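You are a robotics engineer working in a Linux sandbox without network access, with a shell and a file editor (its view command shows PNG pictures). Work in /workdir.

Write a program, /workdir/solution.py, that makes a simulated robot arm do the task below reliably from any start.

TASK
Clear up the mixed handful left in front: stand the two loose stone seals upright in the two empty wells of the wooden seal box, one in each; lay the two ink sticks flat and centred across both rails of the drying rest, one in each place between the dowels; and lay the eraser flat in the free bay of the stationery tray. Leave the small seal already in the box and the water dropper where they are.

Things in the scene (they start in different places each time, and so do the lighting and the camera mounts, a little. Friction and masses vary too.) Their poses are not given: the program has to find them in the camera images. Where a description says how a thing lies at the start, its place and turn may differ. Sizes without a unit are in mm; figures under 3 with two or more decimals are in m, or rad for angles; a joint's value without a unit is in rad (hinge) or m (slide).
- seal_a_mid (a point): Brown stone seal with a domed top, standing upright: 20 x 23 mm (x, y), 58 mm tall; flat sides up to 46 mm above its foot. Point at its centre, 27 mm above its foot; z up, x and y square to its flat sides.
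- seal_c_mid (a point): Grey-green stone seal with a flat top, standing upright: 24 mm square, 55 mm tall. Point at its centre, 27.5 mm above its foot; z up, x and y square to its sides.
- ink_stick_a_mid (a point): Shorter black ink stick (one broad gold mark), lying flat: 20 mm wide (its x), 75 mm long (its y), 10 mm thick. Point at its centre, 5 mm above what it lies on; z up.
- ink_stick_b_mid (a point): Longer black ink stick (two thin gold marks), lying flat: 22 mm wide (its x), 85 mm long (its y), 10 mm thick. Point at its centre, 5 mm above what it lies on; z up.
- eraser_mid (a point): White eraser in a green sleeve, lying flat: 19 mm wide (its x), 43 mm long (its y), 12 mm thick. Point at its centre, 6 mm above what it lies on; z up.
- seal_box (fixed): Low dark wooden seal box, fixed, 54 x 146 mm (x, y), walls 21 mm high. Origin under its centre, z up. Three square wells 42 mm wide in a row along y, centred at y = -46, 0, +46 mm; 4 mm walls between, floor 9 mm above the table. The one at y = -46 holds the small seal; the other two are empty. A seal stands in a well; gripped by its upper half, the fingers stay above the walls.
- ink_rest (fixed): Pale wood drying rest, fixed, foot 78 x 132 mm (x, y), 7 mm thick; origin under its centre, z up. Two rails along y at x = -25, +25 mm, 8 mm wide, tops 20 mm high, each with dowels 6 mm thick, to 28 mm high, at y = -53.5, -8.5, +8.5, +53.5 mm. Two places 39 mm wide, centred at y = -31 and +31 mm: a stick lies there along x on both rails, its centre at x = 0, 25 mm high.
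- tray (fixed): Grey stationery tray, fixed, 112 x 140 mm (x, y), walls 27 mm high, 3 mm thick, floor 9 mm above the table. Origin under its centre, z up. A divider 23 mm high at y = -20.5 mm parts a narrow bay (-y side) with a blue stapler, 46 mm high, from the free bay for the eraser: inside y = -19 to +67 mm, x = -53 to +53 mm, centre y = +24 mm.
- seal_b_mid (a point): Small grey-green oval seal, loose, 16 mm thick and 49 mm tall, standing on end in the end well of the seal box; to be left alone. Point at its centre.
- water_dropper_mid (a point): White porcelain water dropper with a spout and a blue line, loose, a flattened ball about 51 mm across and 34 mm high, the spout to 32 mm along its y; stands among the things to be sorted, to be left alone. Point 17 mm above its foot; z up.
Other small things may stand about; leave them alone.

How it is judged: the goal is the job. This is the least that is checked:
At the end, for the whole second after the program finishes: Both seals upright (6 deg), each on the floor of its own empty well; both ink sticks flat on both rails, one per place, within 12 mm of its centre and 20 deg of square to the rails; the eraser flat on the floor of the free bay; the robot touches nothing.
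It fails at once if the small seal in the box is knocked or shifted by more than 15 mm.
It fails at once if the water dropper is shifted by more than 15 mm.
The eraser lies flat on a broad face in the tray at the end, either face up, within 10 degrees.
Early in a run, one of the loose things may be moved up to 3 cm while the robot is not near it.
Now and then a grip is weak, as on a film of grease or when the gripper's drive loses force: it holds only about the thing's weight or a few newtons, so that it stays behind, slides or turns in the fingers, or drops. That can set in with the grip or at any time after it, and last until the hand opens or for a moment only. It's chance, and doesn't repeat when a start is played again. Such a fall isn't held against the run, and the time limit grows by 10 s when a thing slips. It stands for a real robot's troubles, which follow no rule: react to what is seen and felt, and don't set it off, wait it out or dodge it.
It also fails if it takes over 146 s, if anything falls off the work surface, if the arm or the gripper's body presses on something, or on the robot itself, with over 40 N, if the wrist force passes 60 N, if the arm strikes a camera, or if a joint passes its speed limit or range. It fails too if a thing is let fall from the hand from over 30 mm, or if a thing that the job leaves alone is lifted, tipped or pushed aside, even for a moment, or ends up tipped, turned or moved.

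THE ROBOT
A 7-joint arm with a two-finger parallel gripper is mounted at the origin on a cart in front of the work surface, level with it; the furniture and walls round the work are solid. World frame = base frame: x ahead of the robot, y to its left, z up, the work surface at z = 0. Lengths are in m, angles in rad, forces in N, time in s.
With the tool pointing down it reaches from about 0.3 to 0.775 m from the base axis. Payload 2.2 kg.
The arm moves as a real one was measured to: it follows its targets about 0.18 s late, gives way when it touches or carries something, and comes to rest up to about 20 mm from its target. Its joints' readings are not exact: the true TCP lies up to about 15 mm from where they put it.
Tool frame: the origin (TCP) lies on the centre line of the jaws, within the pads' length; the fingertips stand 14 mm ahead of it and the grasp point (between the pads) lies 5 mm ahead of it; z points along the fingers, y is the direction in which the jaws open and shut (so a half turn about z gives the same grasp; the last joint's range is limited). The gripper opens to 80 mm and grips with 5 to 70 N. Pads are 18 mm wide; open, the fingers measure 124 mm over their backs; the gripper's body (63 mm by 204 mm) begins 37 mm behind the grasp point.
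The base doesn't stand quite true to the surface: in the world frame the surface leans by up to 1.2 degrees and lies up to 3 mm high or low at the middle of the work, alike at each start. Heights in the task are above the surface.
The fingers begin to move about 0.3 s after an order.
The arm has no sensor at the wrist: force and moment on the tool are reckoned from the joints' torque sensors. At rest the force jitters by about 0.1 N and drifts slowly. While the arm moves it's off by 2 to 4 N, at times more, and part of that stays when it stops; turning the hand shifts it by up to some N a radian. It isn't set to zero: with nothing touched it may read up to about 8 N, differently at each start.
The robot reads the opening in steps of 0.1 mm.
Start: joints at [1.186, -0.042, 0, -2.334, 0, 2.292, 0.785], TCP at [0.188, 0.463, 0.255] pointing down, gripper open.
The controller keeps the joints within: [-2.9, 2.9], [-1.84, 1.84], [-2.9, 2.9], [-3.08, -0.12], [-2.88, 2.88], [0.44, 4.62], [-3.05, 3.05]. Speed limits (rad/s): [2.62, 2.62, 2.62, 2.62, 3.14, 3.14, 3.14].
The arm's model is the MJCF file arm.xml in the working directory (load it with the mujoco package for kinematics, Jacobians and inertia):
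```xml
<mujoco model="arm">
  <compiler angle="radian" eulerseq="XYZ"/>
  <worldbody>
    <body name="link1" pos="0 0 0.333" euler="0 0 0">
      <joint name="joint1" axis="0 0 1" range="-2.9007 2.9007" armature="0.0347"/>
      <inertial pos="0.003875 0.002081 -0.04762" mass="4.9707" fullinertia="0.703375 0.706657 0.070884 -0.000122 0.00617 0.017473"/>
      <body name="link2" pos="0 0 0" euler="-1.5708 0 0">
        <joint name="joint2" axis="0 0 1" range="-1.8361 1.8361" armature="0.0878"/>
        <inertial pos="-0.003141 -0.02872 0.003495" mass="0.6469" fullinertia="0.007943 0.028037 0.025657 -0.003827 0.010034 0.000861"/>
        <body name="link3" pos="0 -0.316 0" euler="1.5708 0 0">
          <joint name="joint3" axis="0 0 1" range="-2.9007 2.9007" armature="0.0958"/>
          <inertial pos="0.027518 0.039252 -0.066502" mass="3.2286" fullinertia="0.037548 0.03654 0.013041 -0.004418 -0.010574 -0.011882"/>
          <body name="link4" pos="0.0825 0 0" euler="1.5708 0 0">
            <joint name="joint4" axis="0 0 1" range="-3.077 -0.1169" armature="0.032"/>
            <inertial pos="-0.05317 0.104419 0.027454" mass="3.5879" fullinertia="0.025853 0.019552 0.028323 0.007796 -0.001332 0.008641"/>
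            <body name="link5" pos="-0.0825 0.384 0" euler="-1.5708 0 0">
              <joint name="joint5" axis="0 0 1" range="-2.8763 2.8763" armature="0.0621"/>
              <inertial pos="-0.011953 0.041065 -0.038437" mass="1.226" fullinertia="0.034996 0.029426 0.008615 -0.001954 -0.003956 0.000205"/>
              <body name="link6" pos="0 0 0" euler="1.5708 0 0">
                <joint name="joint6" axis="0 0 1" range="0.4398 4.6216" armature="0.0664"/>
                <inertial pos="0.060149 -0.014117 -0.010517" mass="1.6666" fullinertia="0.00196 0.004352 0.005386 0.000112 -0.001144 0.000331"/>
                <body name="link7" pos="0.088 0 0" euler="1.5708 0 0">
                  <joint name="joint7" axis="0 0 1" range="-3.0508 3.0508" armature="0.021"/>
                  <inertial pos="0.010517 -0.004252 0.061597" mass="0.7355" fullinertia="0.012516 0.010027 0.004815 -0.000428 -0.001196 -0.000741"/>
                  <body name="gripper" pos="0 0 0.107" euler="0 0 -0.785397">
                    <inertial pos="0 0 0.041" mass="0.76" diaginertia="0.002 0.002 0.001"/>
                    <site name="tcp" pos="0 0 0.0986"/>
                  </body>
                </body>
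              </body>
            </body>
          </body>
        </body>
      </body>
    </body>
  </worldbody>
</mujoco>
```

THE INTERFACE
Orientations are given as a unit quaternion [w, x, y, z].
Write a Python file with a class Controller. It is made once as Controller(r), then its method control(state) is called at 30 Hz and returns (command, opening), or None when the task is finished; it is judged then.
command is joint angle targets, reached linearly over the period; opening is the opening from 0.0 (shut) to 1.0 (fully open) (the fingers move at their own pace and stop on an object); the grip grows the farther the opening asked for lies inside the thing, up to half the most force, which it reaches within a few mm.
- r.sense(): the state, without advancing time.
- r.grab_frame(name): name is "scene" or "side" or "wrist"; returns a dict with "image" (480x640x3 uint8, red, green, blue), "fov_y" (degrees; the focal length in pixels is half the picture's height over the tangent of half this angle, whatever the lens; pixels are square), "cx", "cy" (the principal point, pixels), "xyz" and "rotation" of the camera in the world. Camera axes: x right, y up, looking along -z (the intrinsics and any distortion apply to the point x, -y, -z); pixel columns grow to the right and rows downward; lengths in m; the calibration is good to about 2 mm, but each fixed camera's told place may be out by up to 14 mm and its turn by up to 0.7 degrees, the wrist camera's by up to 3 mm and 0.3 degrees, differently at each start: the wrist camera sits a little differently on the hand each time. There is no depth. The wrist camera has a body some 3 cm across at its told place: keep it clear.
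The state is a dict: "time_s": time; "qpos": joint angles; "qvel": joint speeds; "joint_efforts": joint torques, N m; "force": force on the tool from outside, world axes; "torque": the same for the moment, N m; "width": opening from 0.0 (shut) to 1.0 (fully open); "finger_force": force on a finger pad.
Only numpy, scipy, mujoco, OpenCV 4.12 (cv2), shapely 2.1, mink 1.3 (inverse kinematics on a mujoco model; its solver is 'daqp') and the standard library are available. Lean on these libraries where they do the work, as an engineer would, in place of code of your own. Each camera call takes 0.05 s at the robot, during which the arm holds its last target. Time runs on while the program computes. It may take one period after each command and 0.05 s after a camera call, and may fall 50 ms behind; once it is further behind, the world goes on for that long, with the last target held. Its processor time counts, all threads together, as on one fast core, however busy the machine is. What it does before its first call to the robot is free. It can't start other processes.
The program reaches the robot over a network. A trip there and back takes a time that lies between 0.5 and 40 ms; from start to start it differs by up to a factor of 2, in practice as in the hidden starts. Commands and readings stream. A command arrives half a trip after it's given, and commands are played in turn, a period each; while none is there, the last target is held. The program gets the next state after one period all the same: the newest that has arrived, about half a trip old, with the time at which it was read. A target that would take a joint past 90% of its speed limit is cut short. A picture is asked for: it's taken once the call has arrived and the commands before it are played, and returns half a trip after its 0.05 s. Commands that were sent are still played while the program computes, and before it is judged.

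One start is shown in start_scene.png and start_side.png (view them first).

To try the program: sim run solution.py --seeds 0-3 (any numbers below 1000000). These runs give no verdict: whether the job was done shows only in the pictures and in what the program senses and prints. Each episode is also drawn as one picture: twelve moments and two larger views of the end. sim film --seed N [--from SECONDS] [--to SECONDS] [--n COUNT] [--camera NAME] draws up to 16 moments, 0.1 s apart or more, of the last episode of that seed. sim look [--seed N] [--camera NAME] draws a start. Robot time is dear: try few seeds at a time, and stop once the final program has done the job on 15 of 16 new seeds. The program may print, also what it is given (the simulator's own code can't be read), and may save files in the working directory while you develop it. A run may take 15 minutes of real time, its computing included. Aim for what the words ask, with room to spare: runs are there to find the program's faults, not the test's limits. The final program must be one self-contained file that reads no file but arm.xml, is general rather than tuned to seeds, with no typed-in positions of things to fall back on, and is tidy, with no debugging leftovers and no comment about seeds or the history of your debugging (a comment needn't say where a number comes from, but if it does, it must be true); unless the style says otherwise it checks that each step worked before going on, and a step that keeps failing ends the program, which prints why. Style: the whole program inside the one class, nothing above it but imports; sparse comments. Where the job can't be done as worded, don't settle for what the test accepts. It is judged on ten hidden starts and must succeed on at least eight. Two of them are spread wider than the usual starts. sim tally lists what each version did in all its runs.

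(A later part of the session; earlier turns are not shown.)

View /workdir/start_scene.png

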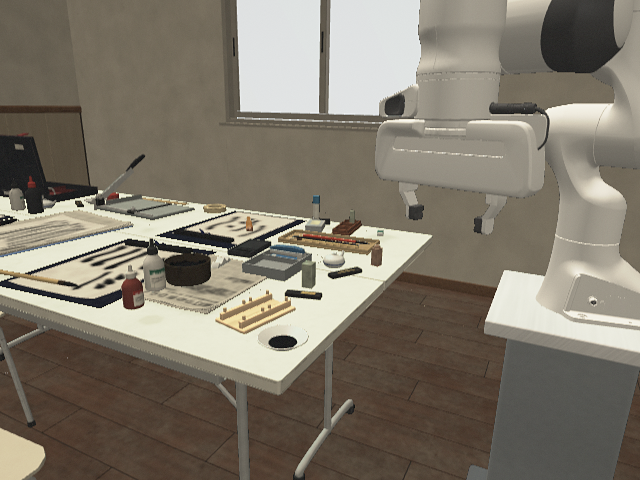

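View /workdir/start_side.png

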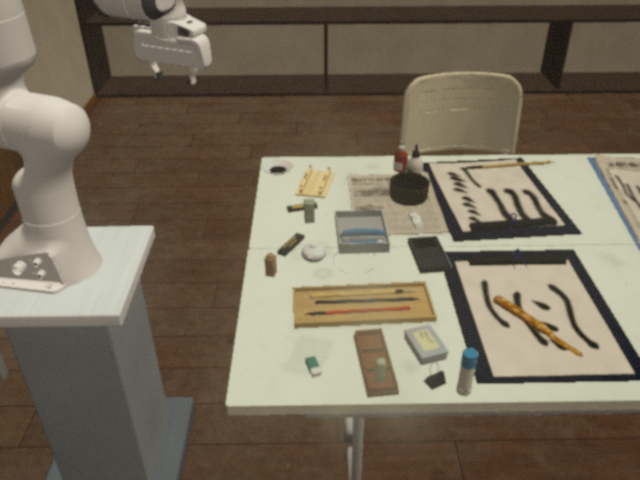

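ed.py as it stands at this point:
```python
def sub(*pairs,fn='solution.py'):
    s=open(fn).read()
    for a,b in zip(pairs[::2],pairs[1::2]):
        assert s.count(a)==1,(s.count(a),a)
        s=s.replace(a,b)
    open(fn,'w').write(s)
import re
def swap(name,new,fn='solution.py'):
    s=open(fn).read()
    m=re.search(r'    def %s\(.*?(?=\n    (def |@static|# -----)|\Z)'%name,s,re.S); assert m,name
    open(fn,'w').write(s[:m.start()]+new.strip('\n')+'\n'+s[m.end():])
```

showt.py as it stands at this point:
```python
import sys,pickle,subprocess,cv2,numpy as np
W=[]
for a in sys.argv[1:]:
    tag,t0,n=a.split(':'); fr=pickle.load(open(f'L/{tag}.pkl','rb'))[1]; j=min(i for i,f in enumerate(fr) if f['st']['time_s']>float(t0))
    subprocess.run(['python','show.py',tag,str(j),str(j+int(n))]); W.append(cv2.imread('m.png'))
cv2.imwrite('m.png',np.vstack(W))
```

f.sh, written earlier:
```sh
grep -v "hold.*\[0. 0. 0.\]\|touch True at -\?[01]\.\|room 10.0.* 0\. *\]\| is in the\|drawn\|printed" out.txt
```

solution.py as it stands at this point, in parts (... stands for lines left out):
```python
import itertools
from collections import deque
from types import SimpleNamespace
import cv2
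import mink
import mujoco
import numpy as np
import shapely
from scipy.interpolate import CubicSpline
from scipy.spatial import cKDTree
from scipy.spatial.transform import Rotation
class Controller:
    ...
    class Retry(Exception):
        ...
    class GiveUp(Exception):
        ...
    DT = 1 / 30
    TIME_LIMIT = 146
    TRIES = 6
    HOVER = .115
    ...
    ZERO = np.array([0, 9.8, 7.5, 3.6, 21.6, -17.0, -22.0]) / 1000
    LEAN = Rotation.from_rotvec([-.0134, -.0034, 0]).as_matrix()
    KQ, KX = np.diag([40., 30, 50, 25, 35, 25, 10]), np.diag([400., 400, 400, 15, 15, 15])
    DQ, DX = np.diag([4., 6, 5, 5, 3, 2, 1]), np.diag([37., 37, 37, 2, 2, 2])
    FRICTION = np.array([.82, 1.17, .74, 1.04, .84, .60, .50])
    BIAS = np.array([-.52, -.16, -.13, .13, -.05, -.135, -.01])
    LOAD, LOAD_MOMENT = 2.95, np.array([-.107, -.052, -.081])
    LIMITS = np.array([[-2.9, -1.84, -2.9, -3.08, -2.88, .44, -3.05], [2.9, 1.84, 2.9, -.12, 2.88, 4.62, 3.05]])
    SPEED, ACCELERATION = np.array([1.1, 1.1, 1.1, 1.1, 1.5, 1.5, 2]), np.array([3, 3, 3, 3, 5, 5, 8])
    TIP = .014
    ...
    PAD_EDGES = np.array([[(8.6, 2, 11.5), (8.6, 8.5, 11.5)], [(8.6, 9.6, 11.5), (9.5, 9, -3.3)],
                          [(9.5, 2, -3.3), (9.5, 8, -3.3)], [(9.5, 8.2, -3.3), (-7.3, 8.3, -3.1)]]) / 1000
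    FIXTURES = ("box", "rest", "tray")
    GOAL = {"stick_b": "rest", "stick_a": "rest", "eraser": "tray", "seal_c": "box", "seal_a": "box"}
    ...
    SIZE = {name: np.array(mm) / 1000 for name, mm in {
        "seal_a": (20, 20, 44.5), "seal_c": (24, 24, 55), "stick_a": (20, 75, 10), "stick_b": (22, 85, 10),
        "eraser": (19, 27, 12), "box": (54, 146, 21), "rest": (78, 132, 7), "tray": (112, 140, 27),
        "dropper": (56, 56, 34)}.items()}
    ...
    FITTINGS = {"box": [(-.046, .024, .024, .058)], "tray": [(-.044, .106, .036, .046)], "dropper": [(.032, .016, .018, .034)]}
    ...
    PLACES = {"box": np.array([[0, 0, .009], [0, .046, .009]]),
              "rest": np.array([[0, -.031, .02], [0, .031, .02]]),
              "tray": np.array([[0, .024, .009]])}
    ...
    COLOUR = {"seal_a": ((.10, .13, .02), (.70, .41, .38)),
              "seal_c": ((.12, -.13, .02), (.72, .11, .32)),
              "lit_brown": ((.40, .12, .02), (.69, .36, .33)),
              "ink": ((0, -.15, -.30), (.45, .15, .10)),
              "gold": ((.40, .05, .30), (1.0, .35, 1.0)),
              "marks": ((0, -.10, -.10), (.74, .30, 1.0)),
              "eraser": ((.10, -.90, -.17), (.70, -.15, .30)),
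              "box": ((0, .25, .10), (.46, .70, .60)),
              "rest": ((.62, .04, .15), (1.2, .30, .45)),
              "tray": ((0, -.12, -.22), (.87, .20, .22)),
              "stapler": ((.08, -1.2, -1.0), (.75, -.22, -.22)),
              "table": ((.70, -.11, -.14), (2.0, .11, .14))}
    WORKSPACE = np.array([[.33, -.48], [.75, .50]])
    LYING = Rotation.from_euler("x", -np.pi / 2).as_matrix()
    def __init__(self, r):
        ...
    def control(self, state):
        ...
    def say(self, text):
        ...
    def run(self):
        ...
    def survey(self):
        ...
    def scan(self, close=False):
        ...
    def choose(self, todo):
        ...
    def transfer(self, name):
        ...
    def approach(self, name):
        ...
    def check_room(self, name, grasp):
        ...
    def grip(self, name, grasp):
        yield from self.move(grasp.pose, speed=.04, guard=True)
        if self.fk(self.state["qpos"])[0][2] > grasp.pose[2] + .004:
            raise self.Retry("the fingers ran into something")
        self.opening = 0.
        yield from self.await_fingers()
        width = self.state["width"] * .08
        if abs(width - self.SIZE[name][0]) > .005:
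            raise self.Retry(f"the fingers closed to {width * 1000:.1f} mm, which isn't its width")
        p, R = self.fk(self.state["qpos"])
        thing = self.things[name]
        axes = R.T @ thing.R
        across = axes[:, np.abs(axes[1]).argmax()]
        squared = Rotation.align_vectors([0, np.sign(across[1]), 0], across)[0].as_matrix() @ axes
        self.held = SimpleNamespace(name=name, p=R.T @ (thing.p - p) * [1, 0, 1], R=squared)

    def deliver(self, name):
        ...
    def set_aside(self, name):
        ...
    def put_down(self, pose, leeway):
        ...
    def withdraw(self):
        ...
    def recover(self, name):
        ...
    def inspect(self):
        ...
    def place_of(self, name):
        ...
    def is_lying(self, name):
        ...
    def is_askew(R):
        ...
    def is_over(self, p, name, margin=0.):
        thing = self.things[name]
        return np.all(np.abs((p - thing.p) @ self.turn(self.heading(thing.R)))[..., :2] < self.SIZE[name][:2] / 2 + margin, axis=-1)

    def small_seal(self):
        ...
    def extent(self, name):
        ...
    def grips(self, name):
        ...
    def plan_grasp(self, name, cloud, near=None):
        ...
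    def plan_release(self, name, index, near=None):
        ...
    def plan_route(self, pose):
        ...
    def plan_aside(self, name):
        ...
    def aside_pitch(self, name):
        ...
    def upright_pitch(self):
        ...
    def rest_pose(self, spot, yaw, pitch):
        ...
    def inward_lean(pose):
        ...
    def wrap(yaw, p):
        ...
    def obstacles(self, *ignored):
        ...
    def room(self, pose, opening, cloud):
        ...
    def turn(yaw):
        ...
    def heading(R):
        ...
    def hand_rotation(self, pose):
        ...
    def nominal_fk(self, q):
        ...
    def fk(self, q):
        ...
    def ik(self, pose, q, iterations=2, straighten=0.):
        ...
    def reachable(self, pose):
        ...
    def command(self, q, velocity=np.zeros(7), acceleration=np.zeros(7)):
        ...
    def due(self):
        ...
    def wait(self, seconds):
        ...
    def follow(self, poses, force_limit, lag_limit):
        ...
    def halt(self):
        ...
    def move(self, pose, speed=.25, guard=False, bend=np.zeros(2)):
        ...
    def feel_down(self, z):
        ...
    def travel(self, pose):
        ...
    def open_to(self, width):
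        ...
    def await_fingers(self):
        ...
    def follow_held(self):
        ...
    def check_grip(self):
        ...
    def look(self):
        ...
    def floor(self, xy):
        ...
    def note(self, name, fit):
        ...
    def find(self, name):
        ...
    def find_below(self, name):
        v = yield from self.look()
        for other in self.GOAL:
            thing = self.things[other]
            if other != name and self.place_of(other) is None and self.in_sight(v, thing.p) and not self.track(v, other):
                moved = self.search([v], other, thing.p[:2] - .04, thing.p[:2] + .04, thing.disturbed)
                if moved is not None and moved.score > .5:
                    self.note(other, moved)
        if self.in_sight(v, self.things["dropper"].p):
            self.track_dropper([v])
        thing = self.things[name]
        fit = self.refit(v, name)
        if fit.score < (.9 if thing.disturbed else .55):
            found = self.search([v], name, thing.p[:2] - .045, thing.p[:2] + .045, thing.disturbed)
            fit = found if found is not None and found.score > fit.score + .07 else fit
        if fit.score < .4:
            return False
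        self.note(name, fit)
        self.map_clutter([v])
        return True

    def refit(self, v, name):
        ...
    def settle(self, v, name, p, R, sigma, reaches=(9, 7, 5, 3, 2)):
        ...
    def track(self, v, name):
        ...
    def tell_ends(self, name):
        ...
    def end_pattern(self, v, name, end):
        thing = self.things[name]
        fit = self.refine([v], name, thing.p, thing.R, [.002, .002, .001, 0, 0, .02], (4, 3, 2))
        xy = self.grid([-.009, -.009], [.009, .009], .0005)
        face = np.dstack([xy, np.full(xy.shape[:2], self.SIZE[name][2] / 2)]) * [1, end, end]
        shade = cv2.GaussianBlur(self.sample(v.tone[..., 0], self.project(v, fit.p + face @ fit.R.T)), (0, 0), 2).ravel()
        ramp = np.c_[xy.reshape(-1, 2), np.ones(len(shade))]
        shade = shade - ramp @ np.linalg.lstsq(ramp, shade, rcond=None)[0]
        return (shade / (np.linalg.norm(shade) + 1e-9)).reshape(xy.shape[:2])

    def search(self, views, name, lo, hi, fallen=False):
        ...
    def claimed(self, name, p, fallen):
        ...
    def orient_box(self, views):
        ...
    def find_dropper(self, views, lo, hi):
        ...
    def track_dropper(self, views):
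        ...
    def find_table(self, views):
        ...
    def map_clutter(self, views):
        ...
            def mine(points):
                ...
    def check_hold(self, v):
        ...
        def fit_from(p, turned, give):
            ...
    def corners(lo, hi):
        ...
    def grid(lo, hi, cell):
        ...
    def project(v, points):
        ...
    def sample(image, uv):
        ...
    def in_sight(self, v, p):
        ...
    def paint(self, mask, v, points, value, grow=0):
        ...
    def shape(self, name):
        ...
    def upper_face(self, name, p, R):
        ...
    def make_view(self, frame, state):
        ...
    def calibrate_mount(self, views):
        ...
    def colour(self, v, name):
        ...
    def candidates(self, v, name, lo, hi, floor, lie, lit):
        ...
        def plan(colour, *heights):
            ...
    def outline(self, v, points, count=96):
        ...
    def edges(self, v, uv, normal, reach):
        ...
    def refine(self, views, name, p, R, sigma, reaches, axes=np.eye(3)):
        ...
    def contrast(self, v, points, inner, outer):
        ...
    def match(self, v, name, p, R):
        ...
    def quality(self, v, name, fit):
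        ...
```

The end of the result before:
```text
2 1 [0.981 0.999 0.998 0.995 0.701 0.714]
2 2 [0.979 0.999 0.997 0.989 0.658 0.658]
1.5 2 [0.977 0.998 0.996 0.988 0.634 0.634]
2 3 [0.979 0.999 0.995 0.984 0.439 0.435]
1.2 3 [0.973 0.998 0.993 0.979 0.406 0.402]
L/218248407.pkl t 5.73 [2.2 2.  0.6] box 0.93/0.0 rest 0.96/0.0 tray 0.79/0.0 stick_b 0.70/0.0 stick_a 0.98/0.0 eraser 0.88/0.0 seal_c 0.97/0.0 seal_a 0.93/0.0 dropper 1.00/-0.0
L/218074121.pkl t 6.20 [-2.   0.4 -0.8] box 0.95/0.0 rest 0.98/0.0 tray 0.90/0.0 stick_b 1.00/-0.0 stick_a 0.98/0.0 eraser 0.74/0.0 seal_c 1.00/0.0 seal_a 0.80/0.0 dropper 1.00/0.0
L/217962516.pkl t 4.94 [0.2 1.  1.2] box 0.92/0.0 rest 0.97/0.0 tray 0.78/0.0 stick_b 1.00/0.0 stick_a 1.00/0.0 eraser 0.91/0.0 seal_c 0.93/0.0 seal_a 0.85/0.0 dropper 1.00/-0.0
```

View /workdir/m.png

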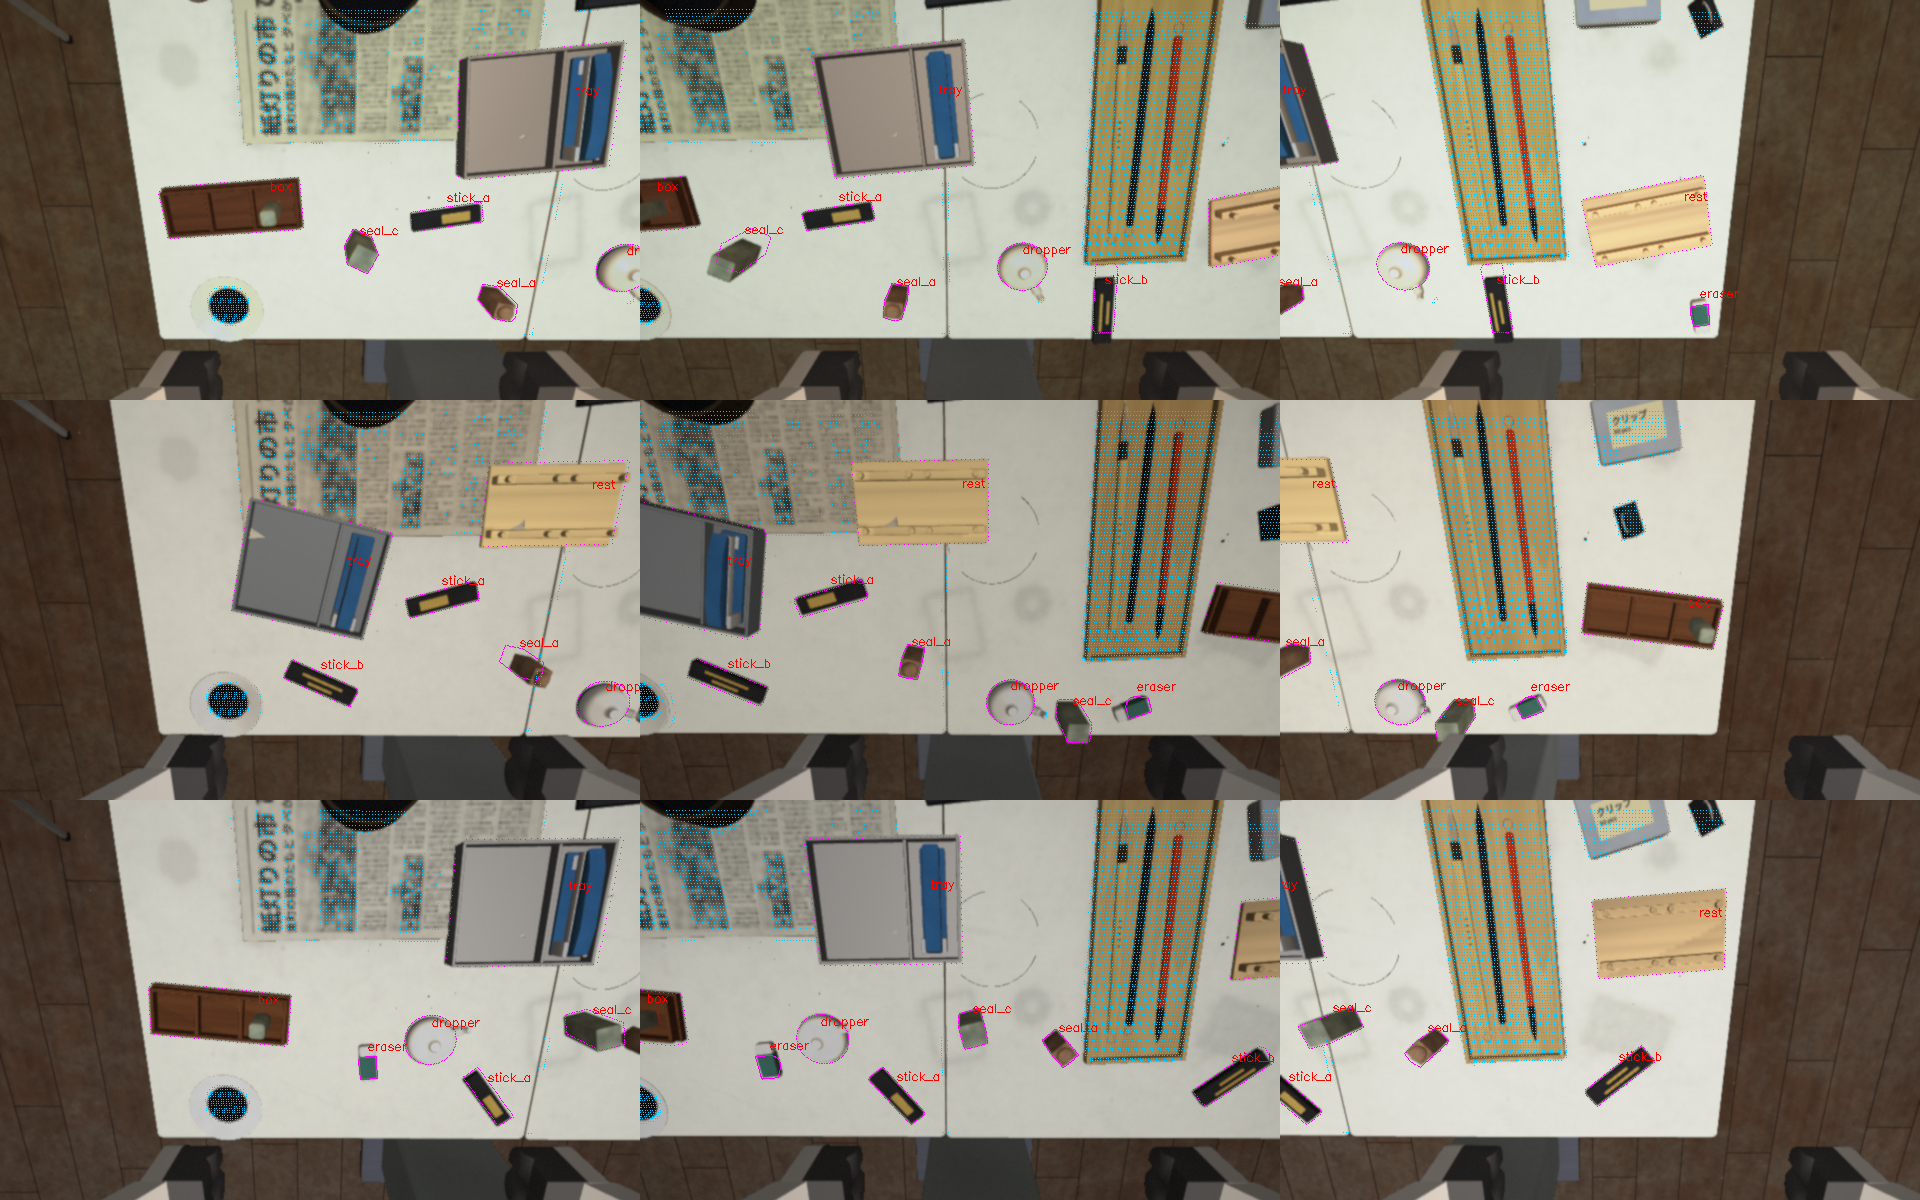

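```bash
cd /workdir; python - <<'E'
from ed import sub,swap
sub('''        ramp = np.c_[xy.reshape(-1, 2), np.ones(len(shade))]
        shade = shade - ramp @ np.linalg.lstsq(ramp, shade, rcond=None)[0]
''','''        x, y = 100 * xy.reshape(-1, 2).T
        trend = np.column_stack([x ** i * y ** j for i in range(4) for j in range(4 - i)])
        shade = shade - trend @ np.linalg.lstsq(trend, shade, rcond=None)[0]
''','''        if fit.score < (.9 if thing.disturbed else .55):
''','''        if fit.score < .9 and (thing.disturbed or not self.is_over(fit.p, self.GOAL[name])):
''',
'''        thing = self.things[name]
        fit = self.refit(v, name)
''','''        thing, fit = self.things[name], self.refit(v, name)
''')
E
python showt.py 218248407:6:3; cat solution.py devwrap.py exp2.py > dev.py; sim run dev.py --seeds 32-37 > out.txt; sh f.sh
```

View /workdir/m.png

```text
seed 32: ran (114.97 s, 5.68 s of it while the program computed)
  peaks (forces smoothed over 0.04 s; joint_speed as a share of its limit): {'wrist_N': 9.11, 'joint_speed': 0.56}
      22.2 s     grip eraser room 6.4 open 33 pose [0.477 0.259 0.016 0.111 0.   ]
      23.9 s     will drop eraser at 24.7
      25.6 s  eraser: it slipped out of the fingers
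      32.6 s     grip eraser room -0.1 open 33 pose [ 0.529  0.262  0.018 -0.246  0.4  ]
      44.0 s  eraser is not yet in the tray
      75.7 s     touch False at -5.6 mm
      75.7 s  no contact felt at the support's height
      83.0 s     will drop seal_a at 85.1
      86.0 s  seal_a: it slipped out of the fingers
      92.2 s     grip seal_a room -4.2 open 40 pose [0.544 0.34  0.031 1.128 0.   ]
      93.2 s  seal_a: the fingers ran into something
      96.8 s     grip seal_a room -2.1 open 40 pose [0.544 0.342 0.033 1.137 0.   ]
     102.3 s     touch True at 15.0 mm
     104.9 s  seal_a is not yet in the box
    Traceback (most recent call last):
      File "/workdir/dev.py", line 1184, in control
        try: o=super().control(st)
               ~~~~~~~~~~~~~~~^^^^
      File "/workdir/dev.py", line 99, in control
        command = next(self.steps, None)
      File "/workdir/dev.py", line 121, in run
        yield from self.transfer(name)
      File "/workdir/dev.py", line 179, in transfer
        yield from self.find(name)
      File "/workdir/dev.py", line 698, in find
        if np.linalg.norm(near - self.pose[:2]) > .05 or not (yield from self.find_below(name)):
                                                              ^^^^^^^^^^^^^^^^^^^^^^^^^^^^^^^^
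      File "/workdir/dev.py", line 724, in find_below
        found = self.search([v], name, thing.p[:2] - .045, thing.p[:2] + .045, thing.disturbed)
      File "/workdir/dev.py", line 788, in search
        lies = [np.eye(3)] + [self.LYING] * (fallen and name.startswith("seal"))
                             ~~~~~~~~~~~~~^~~~~~~~~~~~~~~~~~~~~~~~~~~~~~~~~~~~~~
    TypeError: can't multiply sequence by non-int of type 'numpy.bool'
       final stick_b [  0.4 -31.7  21.5] 89.8
       final stick_a [-0.1 31.5 21.5] 89.8
       final eraser [ 0.3 24.5  1.5] 89.7
       final seal_c [ 0.1 -0.1 26. ] 0.3
       final seal_a [  14.2 -386.6   -0.6] 50.4
       log 218623478 mount [0.2 1.  1.2] delay 3.99
seed 33: ran (84.77 s, 4.02 s of it while the program computed)
  peaks (forces smoothed over 0.04 s; joint_speed as a share of its limit): {'wrist_N': 4.2, 'joint_speed': 0.64}
      24.6 s     will drop stick_a at 27.2
      28.0 s     touch True at 6.6 mm
      33.1 s     grip stick_b room 2.0 open 42 pose [0.455 0.314 0.016 1.121 0.   ]
      58.9 s     will drop seal_c at 60.0
      60.9 s  seal_c: it slipped out of the fingers
      66.5 s  seal_c lies on its side; its ends match its top by -0.14 and 0.31
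      71.3 s     grip seal_c room -1.1 open 44 pose [ 0.544 -0.237  0.035  1.501  0.55 ]
    Traceback (most recent call last):
      File "/workdir/dev.py", line 1184, in control
        try: o=super().control(st)
               ~~~~~~~~~~~~~~~^^^^
      File "/workdir/dev.py", line 99, in control
        command = next(self.steps, None)
      File "/workdir/dev.py", line 121, in run
        yield from self.transfer(name)
      File "/workdir/dev.py", line 179, in transfer
        yield from self.find(name)
      File "/workdir/dev.py", line 698, in find
        if np.linalg.norm(near - self.pose[:2]) > .05 or not (yield from self.find_below(name)):
                                                              ^^^^^^^^^^^^^^^^^^^^^^^^^^^^^^^^
      File "/workdir/dev.py", line 724, in find_below
        found = self.search([v], name, thing.p[:2] - .045, thing.p[:2] + .045, thing.disturbed)
      File "/workdir/dev.py", line 788, in search
        lies = [np.eye(3)] + [self.LYING] * (fallen and name.startswith("seal"))
                             ~~~~~~~~~~~~~^~~~~~~~~~~~~~~~~~~~~~~~~~~~~~~~~~~~~~
    TypeError: can't multiply sequence by non-int of type 'numpy.bool'
       final stick_b [ 0.4 31.8 21.5] 89.9
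       final stick_a [  0.6 -31.8  21.5] 89.9
       final eraser [ 0.  25.   1.5] 89.9
       final seal_c [-30.6 285.8  17.9] 7.4
       final seal_a [ 0.3 -0.1 20.7] 0.9
       log 218555268 mount [-2.   0.4 -0.8] delay 3.86
seed 34: ran (76.55 s, 6.17 s of it while the program computed)
  peaks (forces smoothed over 0.04 s; joint_speed as a share of its limit): {'wrist_N': 12.26, 'joint_speed': 0.64}
      33.7 s     will drop stick_a at 35.6
      36.5 s  stick_a: it slipped out of the fingers
      43.0 s     will drop seal_a at 44.6
      45.5 s  seal_a: it slipped out of the fingers
      52.0 s     grip seal_a room -5.7 open 26 pose [0.56  0.415 0.029 0.698 0.   ]
      53.0 s  seal_a: the fingers ran into something
      57.0 s     grip seal_a room -5.7 open 34 pose [0.56  0.415 0.029 0.714 0.   ]
      57.9 s  seal_a: the fingers ran into something
      61.7 s     grip seal_a room -4.8 open 40 pose [0.561 0.416 0.03  0.705 0.   ]
      62.7 s  seal_a: the fingers ran into something
      67.1 s     grip seal_a room -5.7 open 34 pose [0.56  0.415 0.029 0.713 0.   ]
      68.0 s  seal_a: the fingers ran into something
      72.6 s     grip seal_a room -5.8 open 26 pose [0.56  0.415 0.029 0.703 0.   ]
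      73.5 s  seal_a: the fingers ran into something
      75.0 s  stopped: seal_a isn't in place after 6 tries
       final stick_b [  0.2 -31.1  21.5] 0.0
       final stick_a [ 1.1 37.6 21.5] 1.6
       final eraser [ 0.  24.1  1.5] 89.8
       final seal_c [ -50.5 -132.1   17. ] 60.1
       final seal_a [ 1.9  1.3 11.2] 36.4
       log 218562264 mount [2.2 2.  0.6] delay 4.26
seed 35: ran (92.07 s, 3.66 s of it while the program computed)
  peaks (forces smoothed over 0.04 s; joint_speed as a share of its limit): {'wrist_N': 4.59, 'joint_speed': 0.64}
      11.8 s     will drop stick_b at 12.7
      13.7 s  stick_b: it slipped out of the fingers
      54.1 s     touch False at -5.2 mm
      54.1 s  no contact felt at the support's height
      72.7 s     will drop seal_c at 74.2
      73.2 s  seal_c: it slipped out of the fingers
      90.6 s  done: everything seen in its place
       final stick_b [ -0.5 -31.   21.5] 0.1
       final stick_a [ 0.3 31.3 21.5] 0.3
       final eraser [ 0.3 25.   1.5] 0.2
       final seal_c [ 1.1 45.6 26. ] 0.6
       final seal_a [ 0.6 -0.5 20.7] 1.2
       log 218580153 mount [ 2.4  0.  -2.2] delay 4.11
seed 36: ran (48.18 s, 4.92 s of it while the program computed)
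  peaks (forces smoothed over 0.04 s; joint_speed as a share of its limit): {'wrist_N': 3.97, 'joint_speed': 0.51}
      23.2 s     will drop eraser at 25.1
      25.9 s  eraser: it slipped out of the fingers
      31.8 s  eraser: no room for the hand
      35.2 s  eraser: no room for the hand
      38.7 s  eraser: no room for the hand
      42.1 s  eraser: no room for the hand
      45.4 s  eraser: no room for the hand
      46.9 s  stopped: eraser isn't in place after 6 tries
       final stick_b [-87.2 -74.1   1.5] 14.3
       final stick_a [  0.3 -30.4  21.5] 0.1
       final eraser [-16.8  85.5  -7.5] 6.8
       final seal_c [-219.7 -115.    17. ] 76.6
       final seal_a [-113.1  -19.7   11.7] 78.3
       log 218630440 mount [ 0.4 -0.4 -1.4] delay 4.16
seed 37: ran (85.49 s, 4.68 s of it while the program computed)
  peaks (forces smoothed over 0.04 s; joint_speed as a share of its limit): {'wrist_N': 7.65, 'joint_speed': 0.57}
      22.8 s     will drop stick_a at 25.1
      57.3 s     will drop seal_a at 59.2
      60.1 s  seal_a: it slipped out of the fingers
      66.5 s  seal_a: no room for the hand
      70.4 s     grip seal_a room -5.9 open 26 pose [0.583 0.132 0.02  0.813 0.55 ]
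      71.5 s  seal_a: the fingers ran into something
      76.9 s     grip seal_a room -5.9 open 26 pose [0.583 0.132 0.02  0.813 0.55 ]
      78.0 s  seal_a: the fingers ran into something
      81.4 s  seal_a: no room for the hand
      83.2 s  seal_a: no room for the hand
      84.0 s  stopped: seal_a isn't in place after 6 tries
       final stick_b [  0.1 -31.9  21.5] 89.9
       final stick_a [ 0.1 30.8 21.5] 0.0
       final eraser [ 0.3 23.9  1.5] 89.8
       final seal_c [ 0.5  0.5 26. ] 0.0
       final seal_a [ -38.4 -203.7   -0.5] 42.0
       log 218692617 mount [ 1.4  1.6 -1.8] delay 4.01
6 run
```

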